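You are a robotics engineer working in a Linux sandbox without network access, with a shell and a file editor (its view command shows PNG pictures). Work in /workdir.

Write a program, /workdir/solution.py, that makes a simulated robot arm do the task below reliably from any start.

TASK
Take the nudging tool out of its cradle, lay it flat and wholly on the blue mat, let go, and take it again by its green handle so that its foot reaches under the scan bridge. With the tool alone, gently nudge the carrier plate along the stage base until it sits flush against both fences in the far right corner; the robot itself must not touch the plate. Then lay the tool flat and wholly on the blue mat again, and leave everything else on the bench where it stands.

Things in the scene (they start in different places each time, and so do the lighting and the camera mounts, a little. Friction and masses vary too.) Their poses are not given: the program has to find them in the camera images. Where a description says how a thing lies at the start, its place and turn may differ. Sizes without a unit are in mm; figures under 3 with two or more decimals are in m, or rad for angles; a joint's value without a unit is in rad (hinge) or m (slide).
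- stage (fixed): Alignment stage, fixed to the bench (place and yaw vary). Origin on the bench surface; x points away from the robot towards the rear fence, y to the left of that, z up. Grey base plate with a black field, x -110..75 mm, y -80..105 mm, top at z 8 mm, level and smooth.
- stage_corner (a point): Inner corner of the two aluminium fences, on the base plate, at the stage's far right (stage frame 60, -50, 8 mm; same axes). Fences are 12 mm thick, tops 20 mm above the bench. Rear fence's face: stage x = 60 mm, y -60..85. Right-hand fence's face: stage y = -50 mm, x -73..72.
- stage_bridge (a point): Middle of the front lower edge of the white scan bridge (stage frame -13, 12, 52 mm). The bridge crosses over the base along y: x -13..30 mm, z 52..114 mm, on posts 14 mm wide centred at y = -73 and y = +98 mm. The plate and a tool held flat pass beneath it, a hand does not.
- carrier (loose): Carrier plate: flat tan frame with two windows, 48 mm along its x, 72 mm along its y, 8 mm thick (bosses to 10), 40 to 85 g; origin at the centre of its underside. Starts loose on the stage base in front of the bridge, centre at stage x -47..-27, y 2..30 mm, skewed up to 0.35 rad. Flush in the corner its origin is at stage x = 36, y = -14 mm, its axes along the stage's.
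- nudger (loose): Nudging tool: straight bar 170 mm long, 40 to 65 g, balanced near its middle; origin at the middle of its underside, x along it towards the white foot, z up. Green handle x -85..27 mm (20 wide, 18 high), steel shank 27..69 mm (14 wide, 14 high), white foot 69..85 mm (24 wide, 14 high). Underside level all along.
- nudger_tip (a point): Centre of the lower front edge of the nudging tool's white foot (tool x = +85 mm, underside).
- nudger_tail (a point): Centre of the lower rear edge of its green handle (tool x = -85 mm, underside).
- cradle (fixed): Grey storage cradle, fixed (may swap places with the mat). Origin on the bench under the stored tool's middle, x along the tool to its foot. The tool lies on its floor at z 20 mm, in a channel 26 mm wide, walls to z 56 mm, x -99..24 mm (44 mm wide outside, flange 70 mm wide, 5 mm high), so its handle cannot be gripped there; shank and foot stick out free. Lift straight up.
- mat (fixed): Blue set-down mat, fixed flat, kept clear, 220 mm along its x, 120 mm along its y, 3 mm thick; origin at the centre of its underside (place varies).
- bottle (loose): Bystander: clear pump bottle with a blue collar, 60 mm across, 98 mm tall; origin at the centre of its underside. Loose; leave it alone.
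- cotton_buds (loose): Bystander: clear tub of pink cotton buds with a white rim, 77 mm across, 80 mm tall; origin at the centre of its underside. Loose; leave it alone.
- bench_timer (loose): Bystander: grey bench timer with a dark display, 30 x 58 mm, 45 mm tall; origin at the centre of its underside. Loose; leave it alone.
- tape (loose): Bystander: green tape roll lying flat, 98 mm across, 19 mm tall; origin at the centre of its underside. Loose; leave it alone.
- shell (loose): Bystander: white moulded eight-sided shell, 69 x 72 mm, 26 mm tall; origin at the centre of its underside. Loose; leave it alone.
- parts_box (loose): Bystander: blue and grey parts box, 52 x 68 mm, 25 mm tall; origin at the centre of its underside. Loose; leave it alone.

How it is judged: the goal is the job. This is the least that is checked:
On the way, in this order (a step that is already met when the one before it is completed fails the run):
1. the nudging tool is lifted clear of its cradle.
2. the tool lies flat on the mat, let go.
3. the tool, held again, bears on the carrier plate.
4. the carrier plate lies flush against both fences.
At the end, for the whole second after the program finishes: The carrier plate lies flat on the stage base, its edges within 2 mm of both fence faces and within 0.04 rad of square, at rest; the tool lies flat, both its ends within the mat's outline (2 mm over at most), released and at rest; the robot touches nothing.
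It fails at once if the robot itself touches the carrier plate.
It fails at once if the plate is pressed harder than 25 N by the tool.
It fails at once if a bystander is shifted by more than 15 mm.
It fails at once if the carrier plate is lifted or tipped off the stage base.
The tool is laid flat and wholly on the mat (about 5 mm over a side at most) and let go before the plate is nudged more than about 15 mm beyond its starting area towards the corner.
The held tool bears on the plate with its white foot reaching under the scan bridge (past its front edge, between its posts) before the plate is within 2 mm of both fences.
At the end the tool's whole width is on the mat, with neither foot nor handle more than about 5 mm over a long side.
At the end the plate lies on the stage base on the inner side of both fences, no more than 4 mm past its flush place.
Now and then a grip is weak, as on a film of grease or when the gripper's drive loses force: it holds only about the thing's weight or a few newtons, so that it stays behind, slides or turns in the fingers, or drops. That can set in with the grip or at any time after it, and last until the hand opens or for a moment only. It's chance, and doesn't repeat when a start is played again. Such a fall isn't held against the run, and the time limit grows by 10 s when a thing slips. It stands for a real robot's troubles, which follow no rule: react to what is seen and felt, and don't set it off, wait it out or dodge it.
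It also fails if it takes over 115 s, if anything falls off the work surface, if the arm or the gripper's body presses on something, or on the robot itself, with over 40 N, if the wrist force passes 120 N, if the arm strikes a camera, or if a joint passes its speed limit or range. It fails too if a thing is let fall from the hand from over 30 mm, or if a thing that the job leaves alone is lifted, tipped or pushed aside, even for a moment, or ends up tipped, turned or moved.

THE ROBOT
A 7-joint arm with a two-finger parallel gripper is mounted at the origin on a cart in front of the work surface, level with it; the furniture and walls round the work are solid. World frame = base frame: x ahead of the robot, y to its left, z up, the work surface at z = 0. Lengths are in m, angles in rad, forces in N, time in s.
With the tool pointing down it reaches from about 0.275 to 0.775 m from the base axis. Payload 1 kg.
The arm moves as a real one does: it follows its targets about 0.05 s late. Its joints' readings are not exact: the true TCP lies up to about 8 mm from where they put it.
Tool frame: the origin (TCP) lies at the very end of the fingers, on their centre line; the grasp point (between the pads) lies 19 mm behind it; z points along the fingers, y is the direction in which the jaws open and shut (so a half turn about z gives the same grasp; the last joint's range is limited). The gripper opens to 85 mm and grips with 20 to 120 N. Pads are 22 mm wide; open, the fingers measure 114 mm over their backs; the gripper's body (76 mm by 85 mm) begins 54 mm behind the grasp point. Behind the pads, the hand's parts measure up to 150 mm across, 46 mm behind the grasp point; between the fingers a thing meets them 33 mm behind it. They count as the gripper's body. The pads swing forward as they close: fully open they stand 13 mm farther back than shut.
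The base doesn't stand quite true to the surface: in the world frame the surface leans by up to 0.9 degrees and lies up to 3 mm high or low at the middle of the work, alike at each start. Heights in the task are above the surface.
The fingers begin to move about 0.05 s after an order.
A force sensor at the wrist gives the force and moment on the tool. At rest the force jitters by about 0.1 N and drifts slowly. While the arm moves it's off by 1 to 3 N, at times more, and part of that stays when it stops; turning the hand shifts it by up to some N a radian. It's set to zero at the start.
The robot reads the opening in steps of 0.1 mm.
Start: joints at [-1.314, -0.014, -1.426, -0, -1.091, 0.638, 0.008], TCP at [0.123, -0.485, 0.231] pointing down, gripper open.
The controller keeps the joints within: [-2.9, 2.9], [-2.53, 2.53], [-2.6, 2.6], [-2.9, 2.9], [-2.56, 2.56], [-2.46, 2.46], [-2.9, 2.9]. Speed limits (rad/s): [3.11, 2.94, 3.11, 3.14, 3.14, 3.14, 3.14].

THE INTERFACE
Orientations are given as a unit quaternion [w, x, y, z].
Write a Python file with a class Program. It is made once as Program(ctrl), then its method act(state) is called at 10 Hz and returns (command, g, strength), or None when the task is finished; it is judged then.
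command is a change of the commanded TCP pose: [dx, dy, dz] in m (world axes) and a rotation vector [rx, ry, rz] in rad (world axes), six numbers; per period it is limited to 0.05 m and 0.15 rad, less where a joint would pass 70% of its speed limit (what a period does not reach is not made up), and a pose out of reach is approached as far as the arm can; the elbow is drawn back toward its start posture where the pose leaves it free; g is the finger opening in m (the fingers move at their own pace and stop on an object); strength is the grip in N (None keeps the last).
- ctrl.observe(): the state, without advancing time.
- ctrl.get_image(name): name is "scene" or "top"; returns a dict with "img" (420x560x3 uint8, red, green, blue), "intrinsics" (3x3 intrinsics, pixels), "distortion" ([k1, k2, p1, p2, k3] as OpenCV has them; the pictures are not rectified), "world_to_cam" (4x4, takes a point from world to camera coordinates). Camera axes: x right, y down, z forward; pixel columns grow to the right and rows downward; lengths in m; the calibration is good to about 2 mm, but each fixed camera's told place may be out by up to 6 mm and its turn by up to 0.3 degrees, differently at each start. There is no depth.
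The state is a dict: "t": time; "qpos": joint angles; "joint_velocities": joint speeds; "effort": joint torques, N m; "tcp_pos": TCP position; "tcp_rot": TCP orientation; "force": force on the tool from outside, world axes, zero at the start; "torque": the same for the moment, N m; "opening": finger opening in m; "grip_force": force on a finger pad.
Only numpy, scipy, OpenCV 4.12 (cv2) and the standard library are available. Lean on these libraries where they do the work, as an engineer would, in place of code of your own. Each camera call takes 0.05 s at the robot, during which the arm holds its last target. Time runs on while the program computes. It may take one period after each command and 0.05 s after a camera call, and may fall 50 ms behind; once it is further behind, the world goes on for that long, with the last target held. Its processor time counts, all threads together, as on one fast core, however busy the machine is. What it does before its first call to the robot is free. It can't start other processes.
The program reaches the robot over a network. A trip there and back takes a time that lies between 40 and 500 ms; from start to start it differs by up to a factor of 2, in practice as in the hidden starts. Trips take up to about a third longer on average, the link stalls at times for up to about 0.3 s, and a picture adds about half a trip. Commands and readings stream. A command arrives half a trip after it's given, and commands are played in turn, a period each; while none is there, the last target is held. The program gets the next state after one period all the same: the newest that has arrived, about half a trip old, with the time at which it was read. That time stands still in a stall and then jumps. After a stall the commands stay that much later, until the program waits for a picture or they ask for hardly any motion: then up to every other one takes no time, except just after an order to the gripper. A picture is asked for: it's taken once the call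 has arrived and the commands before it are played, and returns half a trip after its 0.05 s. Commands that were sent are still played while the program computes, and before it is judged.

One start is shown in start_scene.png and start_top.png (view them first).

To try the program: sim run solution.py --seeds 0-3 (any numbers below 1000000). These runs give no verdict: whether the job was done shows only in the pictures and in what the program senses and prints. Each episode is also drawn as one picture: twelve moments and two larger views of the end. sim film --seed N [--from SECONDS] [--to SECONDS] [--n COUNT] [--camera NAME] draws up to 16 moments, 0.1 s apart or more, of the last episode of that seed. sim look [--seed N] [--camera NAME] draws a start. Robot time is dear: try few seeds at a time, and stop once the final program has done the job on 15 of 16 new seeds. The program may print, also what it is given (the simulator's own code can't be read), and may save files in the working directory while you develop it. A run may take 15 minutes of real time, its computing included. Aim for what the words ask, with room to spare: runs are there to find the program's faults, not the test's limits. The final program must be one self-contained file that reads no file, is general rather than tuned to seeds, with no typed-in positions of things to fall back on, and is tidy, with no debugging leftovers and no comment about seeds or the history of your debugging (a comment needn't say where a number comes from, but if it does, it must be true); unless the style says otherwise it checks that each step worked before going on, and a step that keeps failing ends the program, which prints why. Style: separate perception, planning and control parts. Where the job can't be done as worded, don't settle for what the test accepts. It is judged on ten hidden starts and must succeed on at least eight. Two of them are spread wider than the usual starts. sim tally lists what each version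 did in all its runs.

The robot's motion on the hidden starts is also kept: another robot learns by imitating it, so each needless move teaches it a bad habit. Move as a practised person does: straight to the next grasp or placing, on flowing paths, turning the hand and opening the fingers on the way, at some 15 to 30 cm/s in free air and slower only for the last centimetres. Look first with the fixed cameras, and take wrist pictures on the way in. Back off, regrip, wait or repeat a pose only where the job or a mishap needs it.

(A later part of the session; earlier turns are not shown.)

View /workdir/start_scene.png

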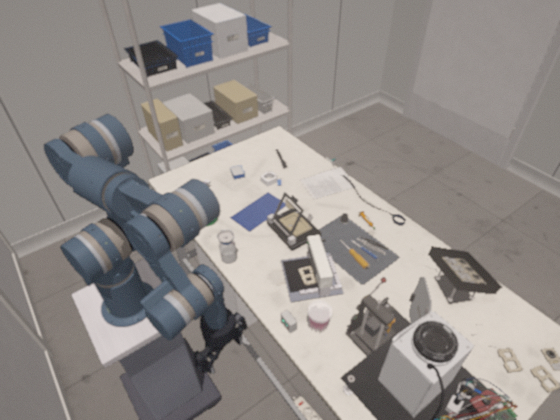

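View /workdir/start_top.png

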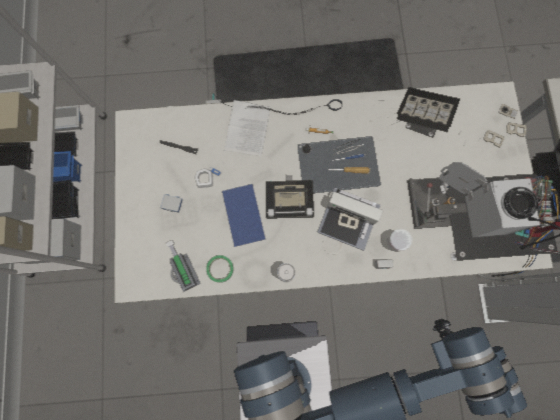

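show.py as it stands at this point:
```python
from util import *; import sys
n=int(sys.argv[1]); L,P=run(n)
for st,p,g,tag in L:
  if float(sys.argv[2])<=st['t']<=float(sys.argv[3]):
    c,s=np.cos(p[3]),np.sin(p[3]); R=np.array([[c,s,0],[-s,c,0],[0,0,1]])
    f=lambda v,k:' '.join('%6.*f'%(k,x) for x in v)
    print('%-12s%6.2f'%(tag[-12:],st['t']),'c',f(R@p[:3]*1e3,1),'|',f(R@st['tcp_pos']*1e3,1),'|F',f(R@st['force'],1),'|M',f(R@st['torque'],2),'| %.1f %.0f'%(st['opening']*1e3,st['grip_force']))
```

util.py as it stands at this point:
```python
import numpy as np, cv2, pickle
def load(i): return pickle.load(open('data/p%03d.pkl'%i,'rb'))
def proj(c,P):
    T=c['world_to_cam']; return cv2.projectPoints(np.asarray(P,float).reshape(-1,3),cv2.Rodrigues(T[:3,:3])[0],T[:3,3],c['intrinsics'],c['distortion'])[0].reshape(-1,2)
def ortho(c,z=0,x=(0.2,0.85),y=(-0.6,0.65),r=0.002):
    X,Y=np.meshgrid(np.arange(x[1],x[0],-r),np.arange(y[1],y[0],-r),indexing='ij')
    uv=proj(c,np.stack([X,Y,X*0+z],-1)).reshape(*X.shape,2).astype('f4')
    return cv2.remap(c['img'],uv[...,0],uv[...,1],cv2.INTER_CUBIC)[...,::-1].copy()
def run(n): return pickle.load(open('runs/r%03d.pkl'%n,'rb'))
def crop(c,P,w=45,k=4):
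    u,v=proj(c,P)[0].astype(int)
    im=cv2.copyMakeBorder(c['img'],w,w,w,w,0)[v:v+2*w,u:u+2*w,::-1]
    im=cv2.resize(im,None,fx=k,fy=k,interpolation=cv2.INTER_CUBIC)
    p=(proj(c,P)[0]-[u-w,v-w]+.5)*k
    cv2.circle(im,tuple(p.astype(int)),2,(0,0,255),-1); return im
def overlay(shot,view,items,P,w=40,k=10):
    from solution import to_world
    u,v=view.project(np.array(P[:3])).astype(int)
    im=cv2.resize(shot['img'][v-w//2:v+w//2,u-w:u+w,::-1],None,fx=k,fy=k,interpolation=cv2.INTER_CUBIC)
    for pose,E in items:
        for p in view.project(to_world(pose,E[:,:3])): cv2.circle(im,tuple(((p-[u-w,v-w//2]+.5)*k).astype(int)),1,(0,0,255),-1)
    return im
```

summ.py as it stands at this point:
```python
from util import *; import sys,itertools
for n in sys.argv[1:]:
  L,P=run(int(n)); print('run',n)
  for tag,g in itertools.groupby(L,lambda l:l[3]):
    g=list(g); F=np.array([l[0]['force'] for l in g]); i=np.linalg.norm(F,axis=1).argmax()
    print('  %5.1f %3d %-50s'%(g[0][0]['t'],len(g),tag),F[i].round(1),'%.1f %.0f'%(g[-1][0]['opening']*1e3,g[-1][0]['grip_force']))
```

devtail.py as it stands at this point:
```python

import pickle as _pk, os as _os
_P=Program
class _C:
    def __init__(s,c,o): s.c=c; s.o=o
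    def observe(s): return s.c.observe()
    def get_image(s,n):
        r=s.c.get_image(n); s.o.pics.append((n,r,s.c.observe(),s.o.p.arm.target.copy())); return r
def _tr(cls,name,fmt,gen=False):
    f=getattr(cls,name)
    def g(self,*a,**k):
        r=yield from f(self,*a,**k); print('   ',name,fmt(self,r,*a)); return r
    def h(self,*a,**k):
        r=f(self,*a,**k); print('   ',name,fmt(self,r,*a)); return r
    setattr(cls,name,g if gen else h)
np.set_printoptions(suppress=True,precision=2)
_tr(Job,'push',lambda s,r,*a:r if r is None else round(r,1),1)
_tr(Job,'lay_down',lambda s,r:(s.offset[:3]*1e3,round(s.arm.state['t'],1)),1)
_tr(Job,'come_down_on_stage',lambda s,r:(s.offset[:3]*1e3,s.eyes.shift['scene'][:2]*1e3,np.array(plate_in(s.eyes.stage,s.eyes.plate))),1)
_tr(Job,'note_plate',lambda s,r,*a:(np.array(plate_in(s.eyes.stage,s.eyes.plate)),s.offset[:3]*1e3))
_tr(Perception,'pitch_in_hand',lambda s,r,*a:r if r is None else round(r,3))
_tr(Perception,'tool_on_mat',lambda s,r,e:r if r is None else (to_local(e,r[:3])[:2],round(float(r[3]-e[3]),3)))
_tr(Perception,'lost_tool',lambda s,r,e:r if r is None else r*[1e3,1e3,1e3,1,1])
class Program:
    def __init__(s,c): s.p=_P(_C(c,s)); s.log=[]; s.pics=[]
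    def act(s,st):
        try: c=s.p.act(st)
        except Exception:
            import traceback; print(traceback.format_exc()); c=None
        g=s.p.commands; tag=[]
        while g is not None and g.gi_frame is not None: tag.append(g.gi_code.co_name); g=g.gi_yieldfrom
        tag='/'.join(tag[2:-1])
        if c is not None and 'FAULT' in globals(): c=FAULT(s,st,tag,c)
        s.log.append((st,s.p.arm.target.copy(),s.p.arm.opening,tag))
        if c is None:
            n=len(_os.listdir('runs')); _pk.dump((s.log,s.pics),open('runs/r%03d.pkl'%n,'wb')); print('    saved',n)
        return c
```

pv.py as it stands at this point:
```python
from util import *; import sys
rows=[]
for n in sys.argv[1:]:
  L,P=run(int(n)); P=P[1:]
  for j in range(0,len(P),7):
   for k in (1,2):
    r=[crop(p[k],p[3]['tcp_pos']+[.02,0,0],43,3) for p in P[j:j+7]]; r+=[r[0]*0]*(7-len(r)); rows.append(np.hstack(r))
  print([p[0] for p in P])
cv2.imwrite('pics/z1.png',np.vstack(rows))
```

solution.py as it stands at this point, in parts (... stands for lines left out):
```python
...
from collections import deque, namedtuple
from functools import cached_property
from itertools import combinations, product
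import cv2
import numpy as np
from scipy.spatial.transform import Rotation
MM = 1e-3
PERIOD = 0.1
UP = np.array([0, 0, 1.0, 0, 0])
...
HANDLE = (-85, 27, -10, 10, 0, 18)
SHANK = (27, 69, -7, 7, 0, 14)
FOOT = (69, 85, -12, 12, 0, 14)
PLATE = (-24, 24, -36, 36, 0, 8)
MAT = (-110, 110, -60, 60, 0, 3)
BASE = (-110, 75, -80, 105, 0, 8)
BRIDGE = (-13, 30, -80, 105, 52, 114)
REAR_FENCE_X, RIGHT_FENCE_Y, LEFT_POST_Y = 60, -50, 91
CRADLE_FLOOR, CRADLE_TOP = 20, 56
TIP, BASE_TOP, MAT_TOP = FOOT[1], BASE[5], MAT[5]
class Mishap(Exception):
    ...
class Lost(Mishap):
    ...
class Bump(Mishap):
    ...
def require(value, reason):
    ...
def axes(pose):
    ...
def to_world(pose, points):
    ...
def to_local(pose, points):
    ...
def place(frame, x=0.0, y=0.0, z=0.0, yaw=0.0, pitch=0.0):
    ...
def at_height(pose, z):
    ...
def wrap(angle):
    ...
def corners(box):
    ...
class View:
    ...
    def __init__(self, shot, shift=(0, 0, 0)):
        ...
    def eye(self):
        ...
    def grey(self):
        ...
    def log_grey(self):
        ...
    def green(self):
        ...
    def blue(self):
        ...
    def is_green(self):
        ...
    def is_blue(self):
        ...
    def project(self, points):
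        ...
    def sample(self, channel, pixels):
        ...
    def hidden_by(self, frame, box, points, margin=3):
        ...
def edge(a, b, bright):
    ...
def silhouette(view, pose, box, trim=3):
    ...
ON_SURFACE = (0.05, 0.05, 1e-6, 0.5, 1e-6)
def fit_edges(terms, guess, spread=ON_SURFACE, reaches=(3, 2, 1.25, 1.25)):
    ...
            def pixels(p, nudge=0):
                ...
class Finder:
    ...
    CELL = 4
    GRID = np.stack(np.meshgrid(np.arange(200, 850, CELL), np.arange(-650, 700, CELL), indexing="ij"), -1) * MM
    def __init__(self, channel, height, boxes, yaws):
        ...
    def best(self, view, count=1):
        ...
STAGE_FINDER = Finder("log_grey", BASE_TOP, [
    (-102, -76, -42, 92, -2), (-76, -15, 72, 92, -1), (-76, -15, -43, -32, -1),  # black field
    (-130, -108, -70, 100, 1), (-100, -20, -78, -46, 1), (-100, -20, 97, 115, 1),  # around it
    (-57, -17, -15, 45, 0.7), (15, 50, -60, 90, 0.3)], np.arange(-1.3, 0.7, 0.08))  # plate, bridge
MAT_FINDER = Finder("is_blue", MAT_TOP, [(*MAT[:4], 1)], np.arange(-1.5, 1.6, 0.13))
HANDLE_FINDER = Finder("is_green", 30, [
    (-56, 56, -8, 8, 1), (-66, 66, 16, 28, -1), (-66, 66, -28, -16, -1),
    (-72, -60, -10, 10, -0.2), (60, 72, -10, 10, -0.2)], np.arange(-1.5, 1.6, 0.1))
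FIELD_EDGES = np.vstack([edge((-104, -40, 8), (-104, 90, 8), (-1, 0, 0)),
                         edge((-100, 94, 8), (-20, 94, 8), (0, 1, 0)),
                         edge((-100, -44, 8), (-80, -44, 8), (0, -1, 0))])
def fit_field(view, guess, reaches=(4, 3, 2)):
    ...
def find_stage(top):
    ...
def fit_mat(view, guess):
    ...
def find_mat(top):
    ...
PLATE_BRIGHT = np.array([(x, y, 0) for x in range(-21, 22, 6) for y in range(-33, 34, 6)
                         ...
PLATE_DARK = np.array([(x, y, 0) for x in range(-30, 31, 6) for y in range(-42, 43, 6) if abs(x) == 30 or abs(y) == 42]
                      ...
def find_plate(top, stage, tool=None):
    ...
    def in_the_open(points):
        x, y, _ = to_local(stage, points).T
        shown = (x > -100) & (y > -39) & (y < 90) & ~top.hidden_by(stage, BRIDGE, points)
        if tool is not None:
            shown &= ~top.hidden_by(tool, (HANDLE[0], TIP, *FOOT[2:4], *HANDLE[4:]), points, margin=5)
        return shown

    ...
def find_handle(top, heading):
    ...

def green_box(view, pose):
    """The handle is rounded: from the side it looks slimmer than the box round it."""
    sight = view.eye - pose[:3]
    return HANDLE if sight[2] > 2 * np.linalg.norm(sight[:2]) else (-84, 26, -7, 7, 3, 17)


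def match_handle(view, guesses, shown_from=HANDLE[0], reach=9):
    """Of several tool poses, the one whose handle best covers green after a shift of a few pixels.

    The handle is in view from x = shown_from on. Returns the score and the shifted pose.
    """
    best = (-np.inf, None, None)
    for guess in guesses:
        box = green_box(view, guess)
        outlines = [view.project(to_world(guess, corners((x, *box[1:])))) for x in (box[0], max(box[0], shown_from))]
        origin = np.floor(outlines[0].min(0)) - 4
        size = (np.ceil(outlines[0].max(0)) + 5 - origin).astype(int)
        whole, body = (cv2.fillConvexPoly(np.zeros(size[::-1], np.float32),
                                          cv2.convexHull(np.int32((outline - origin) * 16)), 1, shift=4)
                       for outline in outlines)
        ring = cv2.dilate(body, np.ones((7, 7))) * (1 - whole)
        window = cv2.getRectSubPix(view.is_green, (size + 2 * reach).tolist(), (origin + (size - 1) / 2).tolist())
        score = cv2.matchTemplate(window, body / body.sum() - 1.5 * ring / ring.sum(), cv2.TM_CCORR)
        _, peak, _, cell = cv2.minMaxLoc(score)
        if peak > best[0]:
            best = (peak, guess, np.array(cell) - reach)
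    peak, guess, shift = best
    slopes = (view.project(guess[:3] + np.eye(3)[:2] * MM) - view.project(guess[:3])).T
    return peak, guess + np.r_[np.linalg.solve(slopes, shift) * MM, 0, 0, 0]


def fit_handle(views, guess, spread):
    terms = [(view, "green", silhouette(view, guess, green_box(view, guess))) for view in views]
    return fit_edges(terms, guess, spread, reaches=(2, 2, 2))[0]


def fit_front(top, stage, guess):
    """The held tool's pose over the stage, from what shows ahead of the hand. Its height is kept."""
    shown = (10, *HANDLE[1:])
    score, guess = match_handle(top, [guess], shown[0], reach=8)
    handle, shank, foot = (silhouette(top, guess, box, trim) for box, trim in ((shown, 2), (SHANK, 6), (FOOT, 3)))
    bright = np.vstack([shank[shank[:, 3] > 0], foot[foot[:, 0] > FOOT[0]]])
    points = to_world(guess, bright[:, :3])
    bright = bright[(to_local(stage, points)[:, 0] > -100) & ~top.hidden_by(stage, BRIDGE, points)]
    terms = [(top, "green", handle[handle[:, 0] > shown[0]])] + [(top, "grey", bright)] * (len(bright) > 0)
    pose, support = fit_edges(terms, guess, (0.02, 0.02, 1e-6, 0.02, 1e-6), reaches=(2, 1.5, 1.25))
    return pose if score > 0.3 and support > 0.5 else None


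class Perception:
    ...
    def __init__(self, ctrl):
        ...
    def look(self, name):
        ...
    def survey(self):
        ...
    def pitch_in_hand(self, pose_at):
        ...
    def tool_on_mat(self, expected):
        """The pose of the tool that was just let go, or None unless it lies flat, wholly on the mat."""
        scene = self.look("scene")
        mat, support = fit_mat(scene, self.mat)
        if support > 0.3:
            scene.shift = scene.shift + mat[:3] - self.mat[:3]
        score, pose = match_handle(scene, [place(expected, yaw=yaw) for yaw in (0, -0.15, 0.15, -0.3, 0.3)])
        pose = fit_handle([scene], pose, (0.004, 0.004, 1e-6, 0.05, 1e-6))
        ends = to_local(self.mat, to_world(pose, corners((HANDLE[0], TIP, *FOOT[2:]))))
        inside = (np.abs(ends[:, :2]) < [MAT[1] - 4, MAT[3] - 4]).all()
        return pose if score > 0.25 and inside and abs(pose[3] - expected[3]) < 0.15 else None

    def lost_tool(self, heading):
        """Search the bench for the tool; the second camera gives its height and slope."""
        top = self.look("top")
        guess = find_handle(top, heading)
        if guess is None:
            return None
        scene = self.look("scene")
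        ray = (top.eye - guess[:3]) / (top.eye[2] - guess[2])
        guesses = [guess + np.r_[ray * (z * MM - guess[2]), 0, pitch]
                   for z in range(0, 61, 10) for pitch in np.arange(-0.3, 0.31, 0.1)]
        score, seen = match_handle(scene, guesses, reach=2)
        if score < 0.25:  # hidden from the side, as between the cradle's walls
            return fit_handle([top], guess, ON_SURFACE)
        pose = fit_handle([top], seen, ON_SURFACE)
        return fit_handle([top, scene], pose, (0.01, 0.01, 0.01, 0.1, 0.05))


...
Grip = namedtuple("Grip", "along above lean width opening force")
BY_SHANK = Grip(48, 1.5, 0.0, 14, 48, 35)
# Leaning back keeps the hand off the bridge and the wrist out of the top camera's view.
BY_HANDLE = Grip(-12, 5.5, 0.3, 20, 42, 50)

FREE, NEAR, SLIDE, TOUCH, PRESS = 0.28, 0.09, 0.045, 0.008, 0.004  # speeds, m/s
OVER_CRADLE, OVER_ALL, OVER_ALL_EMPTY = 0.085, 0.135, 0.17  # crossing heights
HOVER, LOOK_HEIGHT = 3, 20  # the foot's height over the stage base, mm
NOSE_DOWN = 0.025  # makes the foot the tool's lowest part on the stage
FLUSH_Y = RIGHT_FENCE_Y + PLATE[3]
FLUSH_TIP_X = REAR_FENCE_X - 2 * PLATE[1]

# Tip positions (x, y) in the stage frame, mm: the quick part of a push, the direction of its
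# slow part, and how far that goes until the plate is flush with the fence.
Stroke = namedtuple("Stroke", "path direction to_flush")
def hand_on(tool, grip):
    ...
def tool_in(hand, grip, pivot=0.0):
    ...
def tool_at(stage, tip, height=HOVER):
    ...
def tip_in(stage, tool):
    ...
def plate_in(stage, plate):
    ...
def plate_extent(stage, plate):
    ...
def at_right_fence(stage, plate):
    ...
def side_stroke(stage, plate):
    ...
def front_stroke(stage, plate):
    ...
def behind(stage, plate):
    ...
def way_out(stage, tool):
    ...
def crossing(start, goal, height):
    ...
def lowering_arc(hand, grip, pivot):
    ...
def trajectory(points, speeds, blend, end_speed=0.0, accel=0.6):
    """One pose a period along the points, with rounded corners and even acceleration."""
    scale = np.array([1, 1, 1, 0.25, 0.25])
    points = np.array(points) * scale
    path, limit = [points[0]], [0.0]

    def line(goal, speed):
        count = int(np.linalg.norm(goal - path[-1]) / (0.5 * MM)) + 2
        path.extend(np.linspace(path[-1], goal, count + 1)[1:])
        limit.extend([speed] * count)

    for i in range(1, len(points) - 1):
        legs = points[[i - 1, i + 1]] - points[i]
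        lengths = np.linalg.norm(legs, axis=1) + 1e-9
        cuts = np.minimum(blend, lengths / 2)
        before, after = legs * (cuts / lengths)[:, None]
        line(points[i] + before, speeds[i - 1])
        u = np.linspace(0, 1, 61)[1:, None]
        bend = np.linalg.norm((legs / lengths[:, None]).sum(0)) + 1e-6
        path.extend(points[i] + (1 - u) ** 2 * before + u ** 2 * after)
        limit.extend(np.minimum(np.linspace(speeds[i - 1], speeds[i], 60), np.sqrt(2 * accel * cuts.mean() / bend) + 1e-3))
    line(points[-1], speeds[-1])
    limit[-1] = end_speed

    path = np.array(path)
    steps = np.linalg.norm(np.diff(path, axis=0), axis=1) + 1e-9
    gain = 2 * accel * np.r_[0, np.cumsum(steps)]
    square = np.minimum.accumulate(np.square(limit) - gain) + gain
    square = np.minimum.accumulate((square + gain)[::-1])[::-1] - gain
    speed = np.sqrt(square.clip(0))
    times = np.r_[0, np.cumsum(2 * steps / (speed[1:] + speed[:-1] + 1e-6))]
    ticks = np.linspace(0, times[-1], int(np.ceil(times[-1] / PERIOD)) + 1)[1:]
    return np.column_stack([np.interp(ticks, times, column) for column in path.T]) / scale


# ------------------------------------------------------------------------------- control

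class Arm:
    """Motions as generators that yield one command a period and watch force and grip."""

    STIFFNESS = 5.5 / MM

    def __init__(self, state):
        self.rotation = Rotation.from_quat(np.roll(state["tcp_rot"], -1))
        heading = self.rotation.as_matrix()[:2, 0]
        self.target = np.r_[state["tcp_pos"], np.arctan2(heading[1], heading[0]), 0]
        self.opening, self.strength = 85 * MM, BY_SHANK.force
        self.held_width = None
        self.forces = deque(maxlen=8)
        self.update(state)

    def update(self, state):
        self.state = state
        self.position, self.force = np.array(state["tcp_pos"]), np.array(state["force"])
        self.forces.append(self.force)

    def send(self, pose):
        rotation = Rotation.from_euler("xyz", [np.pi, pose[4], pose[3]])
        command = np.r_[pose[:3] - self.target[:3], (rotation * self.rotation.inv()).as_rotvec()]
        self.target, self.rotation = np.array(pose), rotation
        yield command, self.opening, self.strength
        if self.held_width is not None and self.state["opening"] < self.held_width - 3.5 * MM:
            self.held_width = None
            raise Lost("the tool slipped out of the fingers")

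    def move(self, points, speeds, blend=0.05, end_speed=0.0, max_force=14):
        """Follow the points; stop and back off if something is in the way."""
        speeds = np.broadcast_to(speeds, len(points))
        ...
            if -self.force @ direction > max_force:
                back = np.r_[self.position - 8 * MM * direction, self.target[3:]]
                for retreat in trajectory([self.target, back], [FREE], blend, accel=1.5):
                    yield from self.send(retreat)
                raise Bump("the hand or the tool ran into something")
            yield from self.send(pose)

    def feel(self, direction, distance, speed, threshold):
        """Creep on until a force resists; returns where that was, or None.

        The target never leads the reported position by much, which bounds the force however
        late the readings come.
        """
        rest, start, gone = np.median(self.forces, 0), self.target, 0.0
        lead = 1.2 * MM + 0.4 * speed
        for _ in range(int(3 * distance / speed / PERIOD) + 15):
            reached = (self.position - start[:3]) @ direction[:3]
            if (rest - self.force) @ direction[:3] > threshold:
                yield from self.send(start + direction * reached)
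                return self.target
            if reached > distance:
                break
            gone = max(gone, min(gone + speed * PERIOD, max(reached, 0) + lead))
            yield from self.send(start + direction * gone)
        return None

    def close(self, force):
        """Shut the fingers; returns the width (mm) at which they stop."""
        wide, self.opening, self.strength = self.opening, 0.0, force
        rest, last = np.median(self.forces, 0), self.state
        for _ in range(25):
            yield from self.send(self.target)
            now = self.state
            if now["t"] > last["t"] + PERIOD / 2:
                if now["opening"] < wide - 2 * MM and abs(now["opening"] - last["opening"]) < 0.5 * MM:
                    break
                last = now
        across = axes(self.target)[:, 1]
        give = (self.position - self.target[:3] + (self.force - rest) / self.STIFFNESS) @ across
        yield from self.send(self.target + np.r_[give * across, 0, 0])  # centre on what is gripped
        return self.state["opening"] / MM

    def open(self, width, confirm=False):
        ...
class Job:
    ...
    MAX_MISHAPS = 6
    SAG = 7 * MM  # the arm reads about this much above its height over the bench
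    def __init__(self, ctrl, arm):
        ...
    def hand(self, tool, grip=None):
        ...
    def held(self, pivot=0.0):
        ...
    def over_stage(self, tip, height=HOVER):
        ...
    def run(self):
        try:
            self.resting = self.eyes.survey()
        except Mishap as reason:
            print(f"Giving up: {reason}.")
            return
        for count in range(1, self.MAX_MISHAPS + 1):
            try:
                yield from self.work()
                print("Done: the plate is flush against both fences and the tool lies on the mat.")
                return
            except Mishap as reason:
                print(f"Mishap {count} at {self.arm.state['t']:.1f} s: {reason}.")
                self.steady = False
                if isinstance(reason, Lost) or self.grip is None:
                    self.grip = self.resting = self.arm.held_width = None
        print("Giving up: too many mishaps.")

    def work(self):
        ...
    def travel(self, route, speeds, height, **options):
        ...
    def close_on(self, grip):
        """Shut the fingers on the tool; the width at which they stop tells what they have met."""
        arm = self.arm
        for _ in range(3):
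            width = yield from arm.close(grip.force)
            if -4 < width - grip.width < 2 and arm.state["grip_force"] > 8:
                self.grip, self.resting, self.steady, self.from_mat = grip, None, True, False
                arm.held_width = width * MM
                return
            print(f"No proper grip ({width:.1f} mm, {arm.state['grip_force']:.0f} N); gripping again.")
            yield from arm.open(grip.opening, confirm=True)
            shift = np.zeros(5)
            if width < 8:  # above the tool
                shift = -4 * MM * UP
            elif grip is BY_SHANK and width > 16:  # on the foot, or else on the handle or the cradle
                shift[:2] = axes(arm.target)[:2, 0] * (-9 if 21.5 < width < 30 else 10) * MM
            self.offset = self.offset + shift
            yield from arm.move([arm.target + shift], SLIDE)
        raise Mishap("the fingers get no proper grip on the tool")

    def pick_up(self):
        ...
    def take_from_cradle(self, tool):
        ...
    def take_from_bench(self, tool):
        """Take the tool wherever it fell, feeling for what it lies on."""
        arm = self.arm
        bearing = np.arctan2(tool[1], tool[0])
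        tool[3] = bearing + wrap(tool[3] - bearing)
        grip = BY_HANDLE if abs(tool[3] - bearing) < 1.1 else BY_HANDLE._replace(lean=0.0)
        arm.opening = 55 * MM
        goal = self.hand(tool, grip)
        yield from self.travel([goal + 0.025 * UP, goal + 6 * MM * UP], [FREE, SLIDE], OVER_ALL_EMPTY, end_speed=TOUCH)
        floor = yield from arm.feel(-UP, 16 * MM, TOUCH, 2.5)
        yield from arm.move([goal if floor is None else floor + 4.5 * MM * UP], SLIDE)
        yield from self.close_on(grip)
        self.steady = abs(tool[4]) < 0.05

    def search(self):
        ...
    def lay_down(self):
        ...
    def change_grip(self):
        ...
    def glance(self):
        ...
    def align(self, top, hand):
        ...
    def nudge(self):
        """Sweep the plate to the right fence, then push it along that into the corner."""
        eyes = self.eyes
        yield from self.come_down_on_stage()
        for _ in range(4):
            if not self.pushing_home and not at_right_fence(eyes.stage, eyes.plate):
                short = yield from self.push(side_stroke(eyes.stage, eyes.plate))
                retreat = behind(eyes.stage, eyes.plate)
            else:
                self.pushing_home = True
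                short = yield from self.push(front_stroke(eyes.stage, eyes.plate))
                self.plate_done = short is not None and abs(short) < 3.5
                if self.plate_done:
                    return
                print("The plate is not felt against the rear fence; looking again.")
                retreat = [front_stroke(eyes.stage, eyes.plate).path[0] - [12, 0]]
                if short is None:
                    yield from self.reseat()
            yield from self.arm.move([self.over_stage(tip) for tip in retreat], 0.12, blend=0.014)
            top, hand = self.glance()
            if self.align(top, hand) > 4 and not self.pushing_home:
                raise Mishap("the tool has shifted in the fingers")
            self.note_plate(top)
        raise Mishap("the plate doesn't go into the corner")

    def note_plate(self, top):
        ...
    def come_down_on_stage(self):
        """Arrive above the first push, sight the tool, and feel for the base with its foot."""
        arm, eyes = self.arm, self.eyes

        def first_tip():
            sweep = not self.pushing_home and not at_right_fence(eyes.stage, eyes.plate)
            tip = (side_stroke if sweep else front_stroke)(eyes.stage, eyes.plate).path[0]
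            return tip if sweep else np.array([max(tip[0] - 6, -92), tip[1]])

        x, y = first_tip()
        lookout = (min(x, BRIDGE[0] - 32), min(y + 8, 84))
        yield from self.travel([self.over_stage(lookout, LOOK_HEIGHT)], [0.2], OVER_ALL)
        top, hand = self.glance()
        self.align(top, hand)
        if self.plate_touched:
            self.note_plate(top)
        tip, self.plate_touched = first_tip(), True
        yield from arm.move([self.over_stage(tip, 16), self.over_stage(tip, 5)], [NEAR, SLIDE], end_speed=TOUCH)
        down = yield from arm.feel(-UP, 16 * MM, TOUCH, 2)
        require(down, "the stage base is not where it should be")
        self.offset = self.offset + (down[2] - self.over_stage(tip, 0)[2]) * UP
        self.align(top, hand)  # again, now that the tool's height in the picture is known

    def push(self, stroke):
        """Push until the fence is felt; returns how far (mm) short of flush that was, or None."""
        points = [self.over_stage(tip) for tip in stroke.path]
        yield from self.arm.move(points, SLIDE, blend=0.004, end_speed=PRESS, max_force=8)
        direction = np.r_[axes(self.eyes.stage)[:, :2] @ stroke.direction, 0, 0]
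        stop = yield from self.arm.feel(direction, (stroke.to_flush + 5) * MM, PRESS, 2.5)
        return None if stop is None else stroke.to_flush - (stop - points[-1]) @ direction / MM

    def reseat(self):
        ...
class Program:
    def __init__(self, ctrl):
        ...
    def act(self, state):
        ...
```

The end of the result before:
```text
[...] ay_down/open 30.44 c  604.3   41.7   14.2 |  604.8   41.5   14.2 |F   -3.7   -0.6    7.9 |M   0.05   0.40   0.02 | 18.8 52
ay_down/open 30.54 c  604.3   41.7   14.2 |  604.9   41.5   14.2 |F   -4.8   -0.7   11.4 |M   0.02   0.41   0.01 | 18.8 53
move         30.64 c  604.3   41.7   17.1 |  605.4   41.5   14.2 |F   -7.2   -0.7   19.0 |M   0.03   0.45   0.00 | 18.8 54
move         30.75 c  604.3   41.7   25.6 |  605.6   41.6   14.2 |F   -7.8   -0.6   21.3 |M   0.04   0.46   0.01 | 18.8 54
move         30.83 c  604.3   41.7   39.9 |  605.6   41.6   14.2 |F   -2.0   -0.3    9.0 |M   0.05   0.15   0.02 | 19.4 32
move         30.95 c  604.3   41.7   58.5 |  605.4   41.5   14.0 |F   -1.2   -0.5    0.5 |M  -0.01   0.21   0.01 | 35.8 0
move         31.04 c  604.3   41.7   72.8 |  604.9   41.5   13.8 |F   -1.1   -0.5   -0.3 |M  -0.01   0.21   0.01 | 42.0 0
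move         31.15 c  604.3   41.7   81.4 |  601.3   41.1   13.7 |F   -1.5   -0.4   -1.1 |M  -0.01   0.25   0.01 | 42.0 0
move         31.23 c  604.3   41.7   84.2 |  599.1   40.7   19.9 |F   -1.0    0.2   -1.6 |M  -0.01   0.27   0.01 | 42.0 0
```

```bash
cd /workdir; python3 show.py 5 11.5 14.2 | cut -c1-20,64-; sim film --seed 0 --camera xx; python3 - <<'E'
s=open('solution.py').read()
def rep(a,b):
    global s
    assert a in s,a
    s=s.replace(a,b)
rep("NOSE_DOWN = 0.025","NOSE_DOWN = 0.04")
rep("    STIFFNESS = 5.5 / MM\n","    STIFFNESS = 5.5 / MM\n    SENSOR_HEIGHT = 0.18  # from the TCP back to the force sensor\n")
rep('''        self.forces = deque(maxlen=8)
''','''        self.least_grip = 0.0  # a grip force under this is a mishap
        self.wrenches = deque(maxlen=8)
''')
rep('''        self.forces.append(self.force)
''','''        to_sensor = -self.SENSOR_HEIGHT * Rotation.from_quat(np.roll(state["tcp_rot"], -1)).as_matrix()[:, 2]
        self.wrenches.append(np.r_[self.force, state["torque"] + np.cross(to_sensor, self.force)])  # about the TCP
''')
rep('''            raise Lost("the tool slipped out of the fingers")
''','''            raise Lost("the tool slipped out of the fingers")
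        if self.state["grip_force"] < self.least_grip:
            self.least_grip = 0.0
            raise Mishap("the grip has gone weak")
''')
rep('''    def feel(self, direction, distance, speed, threshold):
        """Creep on until a force resists; returns where that was, or None.
''','''    def feel(self, direction, distance, speed, threshold, ease=1 * MM):
        """Creep on until a force resists, then ease off; returns the Contact, or None.
''')
rep("rest, start, gone = np.median(self.forces, 0)","rest, start, gone = np.median(self.wrenches, 0)")
rep('''            if (rest - self.force) @ direction[:3] > threshold:
                yield from self.send(start + direction * reached)
                return self.target''','''            wrench = self.wrenches[-1] - rest
            if -wrench[:3] @ direction[:3] > threshold:
                yield from self.send(start + direction * (reached - ease))
                return Contact(start + direction * reached, wrench[:3], wrench[3:])''')
rep("rest, last = np.median(self.forces, 0), self.state","rest, last = np.median(self.wrenches, 0)[:3], self.state")
rep("class Arm:\n",'Contact = namedtuple("Contact", "pose force moment")\n\n\nclass Arm:\n')
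rep("floor + 4.5","floor.pose + 4.5")
rep("down[2]","down.pose[2]")
rep("(stop - points[-1])","(stop.pose - points[-1])")
rep('''        down = yield from arm.feel(-UP, 16 * MM, TOUCH, 2)
        require(down, "the stage base is not where it should be")
''','''        down = yield from arm.feel(-UP, 16 * MM, TOUCH, 2, ease=HOVER * MM)
        require(down, "the stage base is not where it should be")
        lever = -down.moment @ axes(arm.target)[:, 1] / down.force[2]
        print("    lever", round(lever,3))
        if lever < 0.035:  # firmly held, the tool touches with its far end
            raise Mishap("the tool gives way in the fingers")
        arm.least_grip = 0.0
''')
rep('''        x, y = first_tip()
''','''        arm.least_grip = 0.6 * self.grip.force
        x, y = first_tip()
''')
rep("                self.steady = False\n","                self.steady, self.arm.least_grip = False, 0.0\n")
rep("arm.state[\"grip_force\"] > 8","arm.state[\"grip_force\"] > 0.6 * grip.force")
rep('''                retreat = behind(eyes.stage, eyes.plate)
''','''                require(short, "the plate is not felt against the right-hand fence")
                retreat = behind(eyes.stage, eyes.plate)
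''')
rep("self.align(top, hand) > 4 and","self.align(top, hand) > 6 and")
open('solution.py','w').write(s)
s=open('devtail.py').read()
s=s.replace("        if c is None:\n","        if c is None:\n            for k in ('top','scene'): s.p.ctrl.get_image(k)\n")
open('devtail.py','w').write(s)
E
cat > endv.py <<'E'
from util import *; from solution import *; import sys
class C:
    def __init__(s,d): s.d=d
    def get_image(s,n): return s.d[n]
ims=[]
for n in sys.argv[1:]:
  L,P=run(int(n)); e=Perception(C({p[0]:p[1] for p in P[:2]})); e.survey(); r=[]
  X,Y=np.meshgrid(np.arange(80,-20,-.5),np.arange(60,-70,-.5),indexing='ij')
  for k,shot,_,_ in P[-2:]:
    v=View(shot,e.shift[k]); im=cv2.remap(shot['img'],v.project(to_world(e.stage,np.dstack([X,Y,X*0+16]))).astype('f4'),None,cv2.INTER_CUBIC)[...,::-1].copy()
    for y in (22,-50): im[::6,int((60-y)*2)]=(0,0,255)
    for x in (12,60): im[int((80-x)*2),::6]=(0,0,255)
    r.append(im)
  X,Y=np.meshgrid(np.arange(150,-150,-1.5),np.arange(75,-75,-1.5),indexing='ij'); v=View(P[-1][1],e.shift['scene'])
  r.append(cv2.remap(P[-1][1]['img'],v.project(to_world(e.mat,np.dstack([X,Y,X*0+10]))).astype('f4'),None,cv2.INTER_CUBIC)[...,::-1].copy())
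  im=np.hstack(r); cv2.putText(im,n,(3,15),0,.5,(0,255,255)); ims.append(im)
while len(ims)%3: ims.append(ims[0]*0)
cv2.imwrite('pics/z1.png',np.vstack([np.hstack(ims[j:j+3]) for j in range(0,len(ims),3)]))
E
cat solution.py devtail.py > dev.py; sim run dev.py --seeds 1-6; python3 endv.py 6 7 8 9 10 11
```

View /workdir/pics/z1.png

```text
ose_on/close 11.76 c1 |F    0.5    0.9    0.2 |M   0.02   0.17   0.02 | 42.0 0
ose_on/close 11.85 c9 |F    0.1    1.0    0.6 |M   0.02   0.18   0.02 | 42.0 0
ose_on/close 11.94 c7 |F    0.4    0.8    0.2 |M   0.01   0.19   0.02 | 41.4 0
ose_on/close 12.02 c3 |F    0.7    0.7    0.0 |M   0.03   0.19   0.02 | 31.2 0
ose_on/close 12.14 c1 |F    0.2    1.0   -0.8 |M   0.00   0.24   0.01 | 18.5 52
ose_on/close 12.23 c2 |F    0.1    1.0   -0.6 |M   0.01   0.24   0.01 | 18.5 52
/travel/move 12.34 c2 |F    0.2    0.8   -0.5 |M   0.01   0.22   0.03 | 18.5 52
/travel/move 12.45 c2 |F    0.3    1.0   -0.1 |M   0.02   0.21   0.01 | 19.4 22
/travel/move 12.53 c3 |F    0.2    1.0   -0.3 |M   0.02   0.22   0.02 | 19.5 21
/travel/move 12.66 c7 |F    0.1    1.0   -0.2 |M   0.01   0.22   0.02 | 19.5 21
/travel/move 12.74 c0 |F   -0.1    0.8   -0.0 |M   0.02   0.21   0.03 | 19.5 21
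/travel/move 12.85 c4 |F    0.4    1.2   -1.0 |M   0.02   0.24   0.01 | 19.5 21
/travel/move 12.93 c0 |F    1.2    0.6    0.1 |M  -0.01   0.24   0.02 | 19.5 21
/travel/move 13.04 c5 |F   -0.3    1.3    0.3 |M   0.01   0.24   0.02 | 19.5 21
/travel/move 13.16 c2 |F   -0.4    1.7    0.3 |M   0.00   0.23   0.01 | 19.5 21
/travel/move 13.24 c2 |F    1.7    1.7    0.3 |M   0.02   0.18   0.04 | 19.5 21
/travel/move 13.36 c6 |F    0.4    2.1   -0.0 |M   0.05   0.23   0.03 | 19.5 21
/travel/move 13.40 c5 |F   -0.2    1.3   -0.6 |M   0.04   0.23   0.03 | 19.5 21
/travel/move 13.55 c3 |F   -0.2    1.5    1.4 |M  -0.01   0.21   0.03 | 19.5 21
/travel/move 13.66 c0 |F    1.2    1.2   -0.1 |M   0.03   0.21   0.03 | 19.5 21
/travel/move 13.72 c6 |F    0.3    0.7   -1.1 |M   0.02   0.22   0.03 | 19.5 21
/travel/move 13.84 c8 |F    0.8    0.8   -1.5 |M  -0.02   0.23   0.02 | 19.5 21
/travel/move 13.93 c0 |F    0.1    1.2    0.1 |M  -0.02   0.21   0.02 | 19.5 21
/travel/move 14.05 c3 |F    0.3   -1.6    0.6 |M  -0.13   0.22  -0.02 | 19.5 21
/travel/move 14.13 c4 |F    0.4    1.2   -0.2 |M   0.02   0.21   0.04 | 19.5 21
seed 1: ran (35.79 s, 0.29 s of it while the program computed)
  peaks (forces smoothed over 0.04 s; joint_speed as a share of its limit): {'wrist_N': 28.42, 'joint_speed': 0.31}
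  printed:
        pitch_in_hand 0.022
        lay_down (array([0.  , 0.  , 9.99]), 10.3)
        tool_on_mat (array([ 0.2 , -1.59]), 0.014)
        lever 0.085
        come_down_on_stage (array([ 2.26, -6.24,  3.85]), array([ 4.36, -3.25]), array([-39.93,  13.41,  -0.06]))
        push -2.4
        note_plate (array([-39.15, -13.7 ,  -0.  ]), array([ 1.4 , -8.23,  3.85]))
        push 0.3
        lay_down (array([ 0.  ,  0.  , 10.04]), 32.3)
        tool_on_mat (array([0.86, 2.19]), 0.043)
    Done: the plate is flush against both fences and the tool lies on the mat.
        saved 8
seed 2: ran (44.48 s, 0.28 s of it while the program computed)
  peaks (forces smoothed over 0.04 s; joint_speed as a share of its limit): {'wrist_N': 23.97, 'joint_speed': 0.32}
  printed:
        pitch_in_hand 0.023
        lay_down (array([0.  , 0.  , 6.59]), 10.7)
        tool_on_mat (array([2.05, 6.62]), 0.122)
    Mishap 1 at 16.6 s: the grip has gone weak.
        pitch_in_hand 0.151
        lay_down (array([ 0. ,  0. , 13.6]), 20.6)
        tool_on_mat (array([3.8 , 3.15]), 0.028)
        note_plate (array([-34.79,  23.19,  -0.31]), array([ 1.88, -5.12, 13.6 ]))
        lever 0.076
        come_down_on_stage (array([ 2.45, -5.52,  9.9 ]), array([-2.93,  4.01]), array([-34.79,  23.19,  -0.31]))
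        push -2.2
        note_plate (array([-36.17, -12.16,  -0.  ]), array([ 1.39, -7.72,  9.9 ]))
        push 0.8
        lay_down (array([ 0.  ,  0.  , 14.66]), 41.3)
        tool_on_mat (array([4.84, 3.76]), 0.012)
    Done: the plate is flush against both fences and the tool lies on the mat.
        saved 9
seed 3: ran (35.51 s, 0.29 s of it while the program computed)
  peaks (forces smoothed over 0.04 s; joint_speed as a share of its limit): {'wrist_N': 24.59, 'joint_speed': 0.31}
  printed:
        pitch_in_hand 0.02
        lay_down (array([0.  , 0.  , 6.64]), 11.1)
        tool_on_mat (array([ 4.34, -3.71]), -0.067)
        lever 0.108
        come_down_on_stage (array([0.38, 3.68, 2.68]), array([0.06, 2.65]), array([-43.82,  13.38,  -0.24]))
        push -2.2
        note_plate (array([-44.4 , -14.14,  -0.  ]), array([-0.14,  2.61,  2.68]))
        push 0.7
        lay_down (array([0.  , 0.  , 6.82]), 32.1)
        tool_on_mat (array([-0.82, -1.15]), -0.029)
    Done: the plate is flush against both fences and the tool lies on the mat.
        saved 6
seed 4: ran (34.41 s, 0.28 s of it while the program computed)
  peaks (forces smoothed over 0.04 s; joint_speed as a share of its limit): {'wrist_N': 27.09, 'joint_speed': 0.3}
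  printed:
        pitch_in_hand -0.001
        lay_down (array([0.  , 0.  , 9.19]), 10.1)
        tool_on_mat (array([ 1.45, -1.54]), 0.042)
        lever 0.078
        come_down_on_stage (array([4.04, 0.38, 3.58]), array([1.31, 0.37]), array([-34.06,  12.49,  -0.23]))
        push -1.3
        note_plate (array([-34.39, -13.21,   0.01]), array([ 3.3 , -0.86,  3.58]))
        push 0.0
        lay_down (array([0.  , 0.  , 8.79]), 31.3)
        tool_on_mat (array([2.41, 1.15]), 0.043)
    Done: the plate is flush against both fences and the tool lies on the mat.
        saved 7
seed 5: ran (33.17 s, 0.28 s of it while the program computed)
  peaks (forces smoothed over 0.04 s; joint_speed as a share of its limit): {'wrist_N': 26.87, 'joint_speed': 0.31}
  printed:
        pitch_in_hand 0.066
        lay_down (array([0.  , 0.  , 6.03]), 10.8)
        tool_on_mat (array([-20.44,   0.95]), 0.021)
        lever 0.133
        come_down_on_stage (array([-13.37,   8.93,   4.91]), array([ 1.48, -0.03]), array([-44.99,  11.91,  -0.33]))
        push -2.1
        note_plate (array([-47.6 , -13.75,   0.  ]), array([-14.2 ,   7.14,   4.91]))
        push 1.1
        lay_down (array([0.  , 0.  , 7.34]), 30.2)
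        tool_on_mat (array([19.24,  0.53]), 0.013)
    Done: the plate is flush against both fences and the tool lies on the mat.
        saved 10
seed 6: ran (40.65 s, 0.27 s of it while the program computed)
  peaks (forces smoothed over 0.04 s; joint_speed as a share of its limit): {'wrist_N': 24.3, 'joint_speed': 0.35}
  printed:
        pitch_in_hand 0.022
        lay_down (array([0.  , 0.  , 7.23]), 11.1)
        tool_on_mat (array([-11.74,   2.23]), 0.096)
    Mishap 1 at 14.2 s: the grip has gone weak.
        pitch_in_hand 0.073
        lay_down (array([ 0.  ,  0.  , 14.31]), 16.7)
        tool_on_mat (array([1.01, 2.1 ]), 0.027)
        lever 0.064
        come_down_on_stage (array([ 0.3 , -1.79,  9.73]), array([1.28, 4.67]), array([-25.28,  19.05,  -0.12]))
        push -3.5
        note_plate (array([-23.38, -14.29,  -0.  ]), array([-1.05, -3.8 ,  9.73]))
        push 1.1
        lay_down (array([ 0.  ,  0.  , 15.57]), 37.3)
        tool_on_mat (array([2.91, 1.56]), 0.026)
    Done: the plate is flush against both fences and the tool lies on the mat.
        saved 11
seed 1 drawn, picture: /workdir/pics/film_36_1.png
seed 2 drawn, picture: /workdir/pics/film_36_2.png
seed 3 drawn, picture: /workdir/pics/film_36_3.png
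seed 4 drawn, picture: /workdir/pics/film_36_4.png
seed 5 drawn, picture: /workdir/pics/film_36_5.png
seed 6 drawn, picture: /workdir/pics/film_36_6.png
6 run
refused: cameras: scene, top
```

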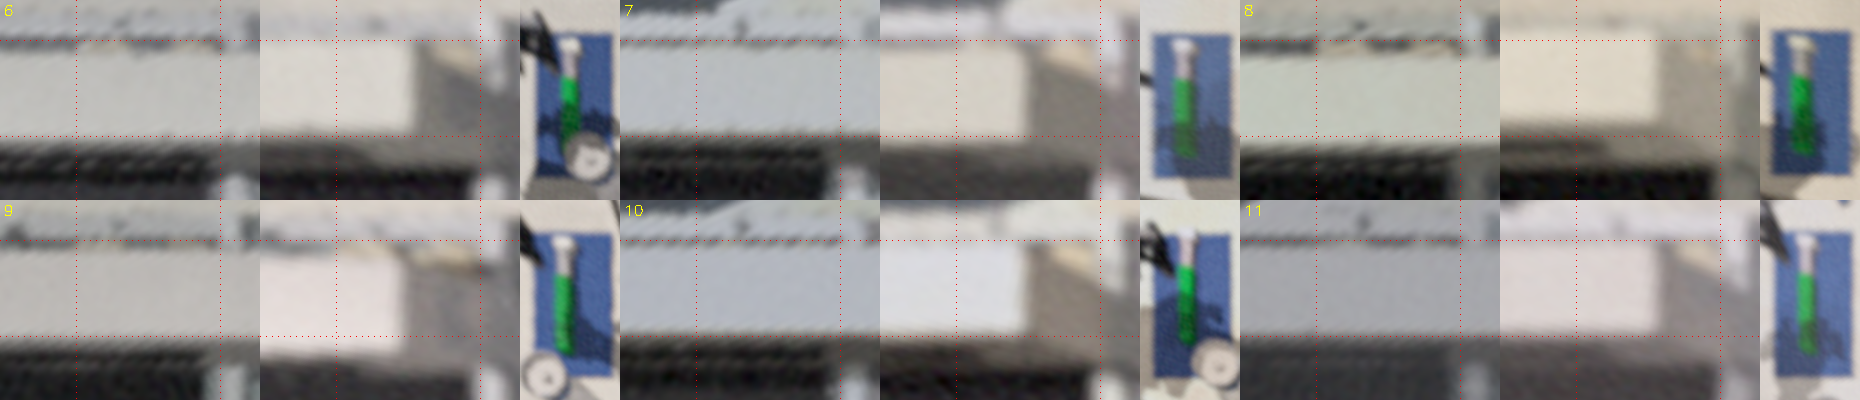

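```bash
cd /workdir; python3 - <<'E'
s=open('solution.py').read()
def rep(a,b):
    global s
    assert a in s,a
    s=s.replace(a,b)
a=s.index('def match_handle'); b=s.index('def fit_handle')
s=s[:a]+'''def match_tool(view, guesses, shown_from=HANDLE[0], on_mat=False, reach=9):
    """Of several tool poses, the one that best fits the colours after a shift of a few pixels.

    The handle is green and in view from x = shown_from on; on the mat, shank and foot also
    blot out the blue. Returns the score and the shifted pose.
    """
    best = (-np.inf, None, None)
    for guess in guesses:
        bounds = view.project(to_world(guess, corners(TOOL)))
        origin = np.floor(bounds.min(0)) - 4
        size = (np.ceil(bounds.max(0)) + 5 - origin).astype(int)

        def draw(*boxes):
            mask = np.zeros(size[::-1], np.float32)
            for box in boxes:
                outline = view.project(to_world(guess, corners(box))) - origin
                cv2.fillConvexPoly(mask, cv2.convexHull(np.int32(outline * 16)), 1, shift=4)
            return mask

        def contrast(channel, body, spared, ring_weight):
            ring = cv2.dilate(body, np.ones((7, 7))) * (1 - body) * (1 - spared)
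            window = cv2.getRectSubPix(channel, (size + 2 * reach).tolist(), (origin + (size - 1) / 2).tolist())
            return cv2.matchTemplate(window, body / body.sum() - ring_weight * ring / ring.sum(), cv2.TM_CCORR)

        box = green_box(view, guess)
        handle = draw(box)
        score = contrast(view.is_green, draw((max(box[0], shown_from), *box[1:])), handle, 1.5)
        if on_mat:
            score -= 0.6 * contrast(view.is_blue, draw(SHANK, FOOT), handle, 1)
        _, peak, _, cell = cv2.minMaxLoc(score)
        if peak > best[0]:
            best = (peak, guess, np.array(cell) - reach)
    peak, guess, shift = best
    slopes = (view.project(guess[:3] + np.eye(3)[:2] * MM) - view.project(guess[:3])).T
    return peak, guess + np.r_[np.linalg.solve(slopes, shift) * MM, 0, 0, 0]


'''+s[b:]
s=s.replace('match_handle','match_tool')
rep("PLATE = (","TOOL = (-85, 85, -12, 12, 0, 18)\nPLATE = (")
rep("(HANDLE[0], TIP, *FOOT[2:4], *HANDLE[4:])","TOOL")
a=s.index('        score, pose = match_tool(scene, [place(expected'); b=s.index('    def lost_tool')
s=s[:a]+'''        guesses = [place(expected, yaw=yaw) for yaw in np.arange(-0.3, 0.31, 0.05)]
        score, pose = match_tool(scene, guesses, on_mat=True)
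        inside = (np.abs(to_local(self.mat, to_world(pose, corners(TOOL)))[:, :2]) < [MAT[1] - 5, MAT[3] - 5]).all()
        return pose if score > 0.45 and inside else None

'''+s[b:]
rep("or None unless it lies flat, wholly on the mat","or None unless it lies wholly on the mat")
open('solution.py','w').write(s)
E
cat > t7.py <<'E'
from util import *; from solution import *; import solution,sys,time
np.set_printoptions(suppress=True,linewidth=200,precision=2)
class C:
    def __init__(s,d): s.d=d
    def get_image(s,n): return s.d[n]
f=solution.match_tool
def g(*a,**k):
    r=f(*a,**k); print('%.2f'%r[0],end=' '); return r
solution.match_tool=g
for n in range(int(sys.argv[1]),int(sys.argv[2])+1):
  L,P=run(n); c=C({p[0]:p[1] for p in P[:2]}); e=Perception(c); e.survey(); print(n,end=': ')
  for k,shot,st,tg in P[2:-1]:
    if k=='scene' and st['opening']>.03 and np.linalg.norm(tg[:2]-e.mat[:2])<.06:
      c.d={k:shot}; ex=place(e.mat,z=3); t=time.time(); r=e.tool_on_mat(ex); print(r if r is None else np.r_[to_local(ex,r[:3])[:2],r[3]-ex[3]],end=' | ')
  print(round(time.time()-t,3))
E
python3 t7.py 4 11; python3 summ.py 9 10
```

```text
4: 1.01 [ 2.98 -2.94  0.05] | 0.019
5: 1.06 [0.   0.   0.05] | 1.14 [0.   0.   0.05] | 0.016
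6: 0.75 [ 2.09 -3.56 -0.  ] | 1.01 [ 0.    0.   -0.05] | 0.016
7: 0.94 [ 3.01 -3.24 -0.  ] | 1.18 [ 0.  0. -0.] | 0.017
8: 1.06 [0.   0.   0.05] | 1.24 [ 0.  0. -0.] | 0.017
9: 0.96 [-2.45  3.36  0.05] | 0.94 [-2.45  3.36  0.05] | 1.26 [ 4.7   3.88 -0.  ] | 0.017
10: 0.93 [-6.51  0.34 -0.05] | 1.14 [19.61 -1.01 -0.  ] | 0.016
11: 0.80 [-7.38  0.16  0.05] | 0.89 None | 1.13 [ 0.  0. -0.] | 0.016
run 9
    0.0  47 pick_up/take_from_cradle/travel/move               [-2.4  0.7  0.2] 48.0 0
    5.6   9 pick_up/take_from_cradle/close_on/close            [-0.4 -2.7  2.3] 13.1 36
    6.5   7 pick_up/take_from_cradle/move                      [1.4 1.5 5.6] 13.1 35
    7.2  17 g/lay_down/travel/move                             [ 1.1  0.2 -1.4] 13.1 35
    9.2  13 g/lay_down/feel                                    [-0.6  0.3  2.2] 13.1 36
   10.5   2 g/lay_down/open                                    [-3.6 -0.4 15.3] 13.1 44
   10.7   9 change_grip/move                                   [-3.6 -0.3 16.4] 42.0 0
   11.6   7 change_grip/close_on/close                         [-0.4  0.4  0.8] 18.6 52
   12.7  27 nudge/g/come_down_on_stage/travel/move             [-2.  -0.5  0.6] 18.6 52
   15.4   7 nudge/g/come_down_on_stage/move                    [-0.7  0.4 -0.8] 18.6 52
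   16.5   1 nudge/g/come_down_on_stage/feel                    [ 0.3 -0.3 -0.7] 18.6 52
   16.6  29 g/lay_down/travel/move                             [ 1.4 -0.   5.6] 18.3 54
   19.9   5 g/lay_down/feel                                    [-0.9 -0.1  3.3] 18.3 55
   20.4   2 g/lay_down/open                                    [-1.6  0.1  4.1] 18.3 55
   20.6   6 change_grip/move                                   [-2.   0.7  6.7] 42.0 0
   21.2   7 change_grip/close_on/close                         [-2.3 -0.3  8.6] 18.2 51
   22.4  27 nudge/g/come_down_on_stage/travel/move             [-2.5  1.   8.5] 18.1 50
   25.1   7 nudge/g/come_down_on_stage/move                    [-0.8  0.4 -1.4] 18.1 50
   26.1  17 nudge/g/come_down_on_stage/feel                    [-0.3  0.5  1.7] 18.2 50
   27.8  10 nudge/g/push/move                                  [-2.8  1.3 13.8] 18.1 50
   28.8  32 nudge/g/push/feel                                  [ 1.1  3.9 -0.7] 18.1 50
   32.0  11 nudge/move                                         [ 1.7  6.6 -0.4] 18.1 50
   33.1  21 nudge/g/push/move                                  [-0.4  0.2 -1.2] 18.1 50
   35.7  11 nudge/g/push/feel                                  [-3.3  1.6  0.5] 18.1 50
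   36.8  34 g/lay_down/travel/move                             [-6.4  3.2  1.3] 18.1 50
   40.2   9 g/lay_down/feel                                    [-3.2  0.2 11.5] 18.2 51
   41.1   2 g/lay_down/open                                    [-5.1 -0.9 19.1] 18.2 52
   41.3   7 move                                               [-5.8 -1.  23.7] 42.0 0
   42.0   1                                                    [-0.4  0.2  0.2] 42.0 0
run 10
    0.0  47 pick_up/take_from_cradle/travel/move               [-1.5 -2.7  0.7] 48.0 0
    5.5   8 pick_up/take_from_cradle/close_on/close            [-1.3 -0.3  4. ] 13.0 40
    6.3   7 pick_up/take_from_cradle/move                      [-1.1  6.8 -3.9] 13.0 39
    7.0  18 g/lay_down/travel/move                             [-0.1 -2.1  0.3] 13.0 39
    9.2  14 g/lay_down/feel                                    [-1.7 -0.9  8.3] 13.0 45
   10.6   2 g/lay_down/open                                    [-4.8 -1.7 19.8] 13.0 51
   10.8  13 change_grip/move                                   [-5.3 -1.9 22.9] 42.0 0
   12.4   6 change_grip/close_on/close                         [-2.2 -1.5 11.8] 18.5 53
   13.0  26 nudge/g/come_down_on_stage/travel/move             [-2.1 -1.5 11.7] 18.5 52
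   15.6   4 nudge/g/come_down_on_stage/move                    [ 0.4 -0.3 -1. ] 18.5 52
   16.4  12 nudge/g/come_down_on_stage/feel                    [-0.9 -0.1  1.6] 18.5 52
   17.6   8 nudge/g/push/move                                  [-1.2 -0.2  2.7] 18.5 52
   18.4  31 nudge/g/push/feel                                  [ 0.6  2.6 -0.4] 18.5 52
   21.5  11 nudge/move                                         [ 0.8  4.1 -0.7] 18.5 52
   22.6  23 nudge/g/push/move                                  [-1.3 -0.2 -1.3] 18.5 52
   25.1  10 nudge/g/push/feel                                  [-3.8  1.   0.2] 18.5 52
   26.2  32 g/lay_down/travel/move                             [-6.8  2.4  0.7] 18.5 52
   29.4   7 g/lay_down/feel                                    [-4.5 -2.1 16.1] 18.6 54
   30.1   2 g/lay_down/open                                    [-6.9 -2.8 25.8] 18.6 55
   30.2   7 move                                               [-6.8 -2.7 26. ] 42.0 0
   31.0   1                                                    [-0.8 -0.8  0.9] 42.0 0
```

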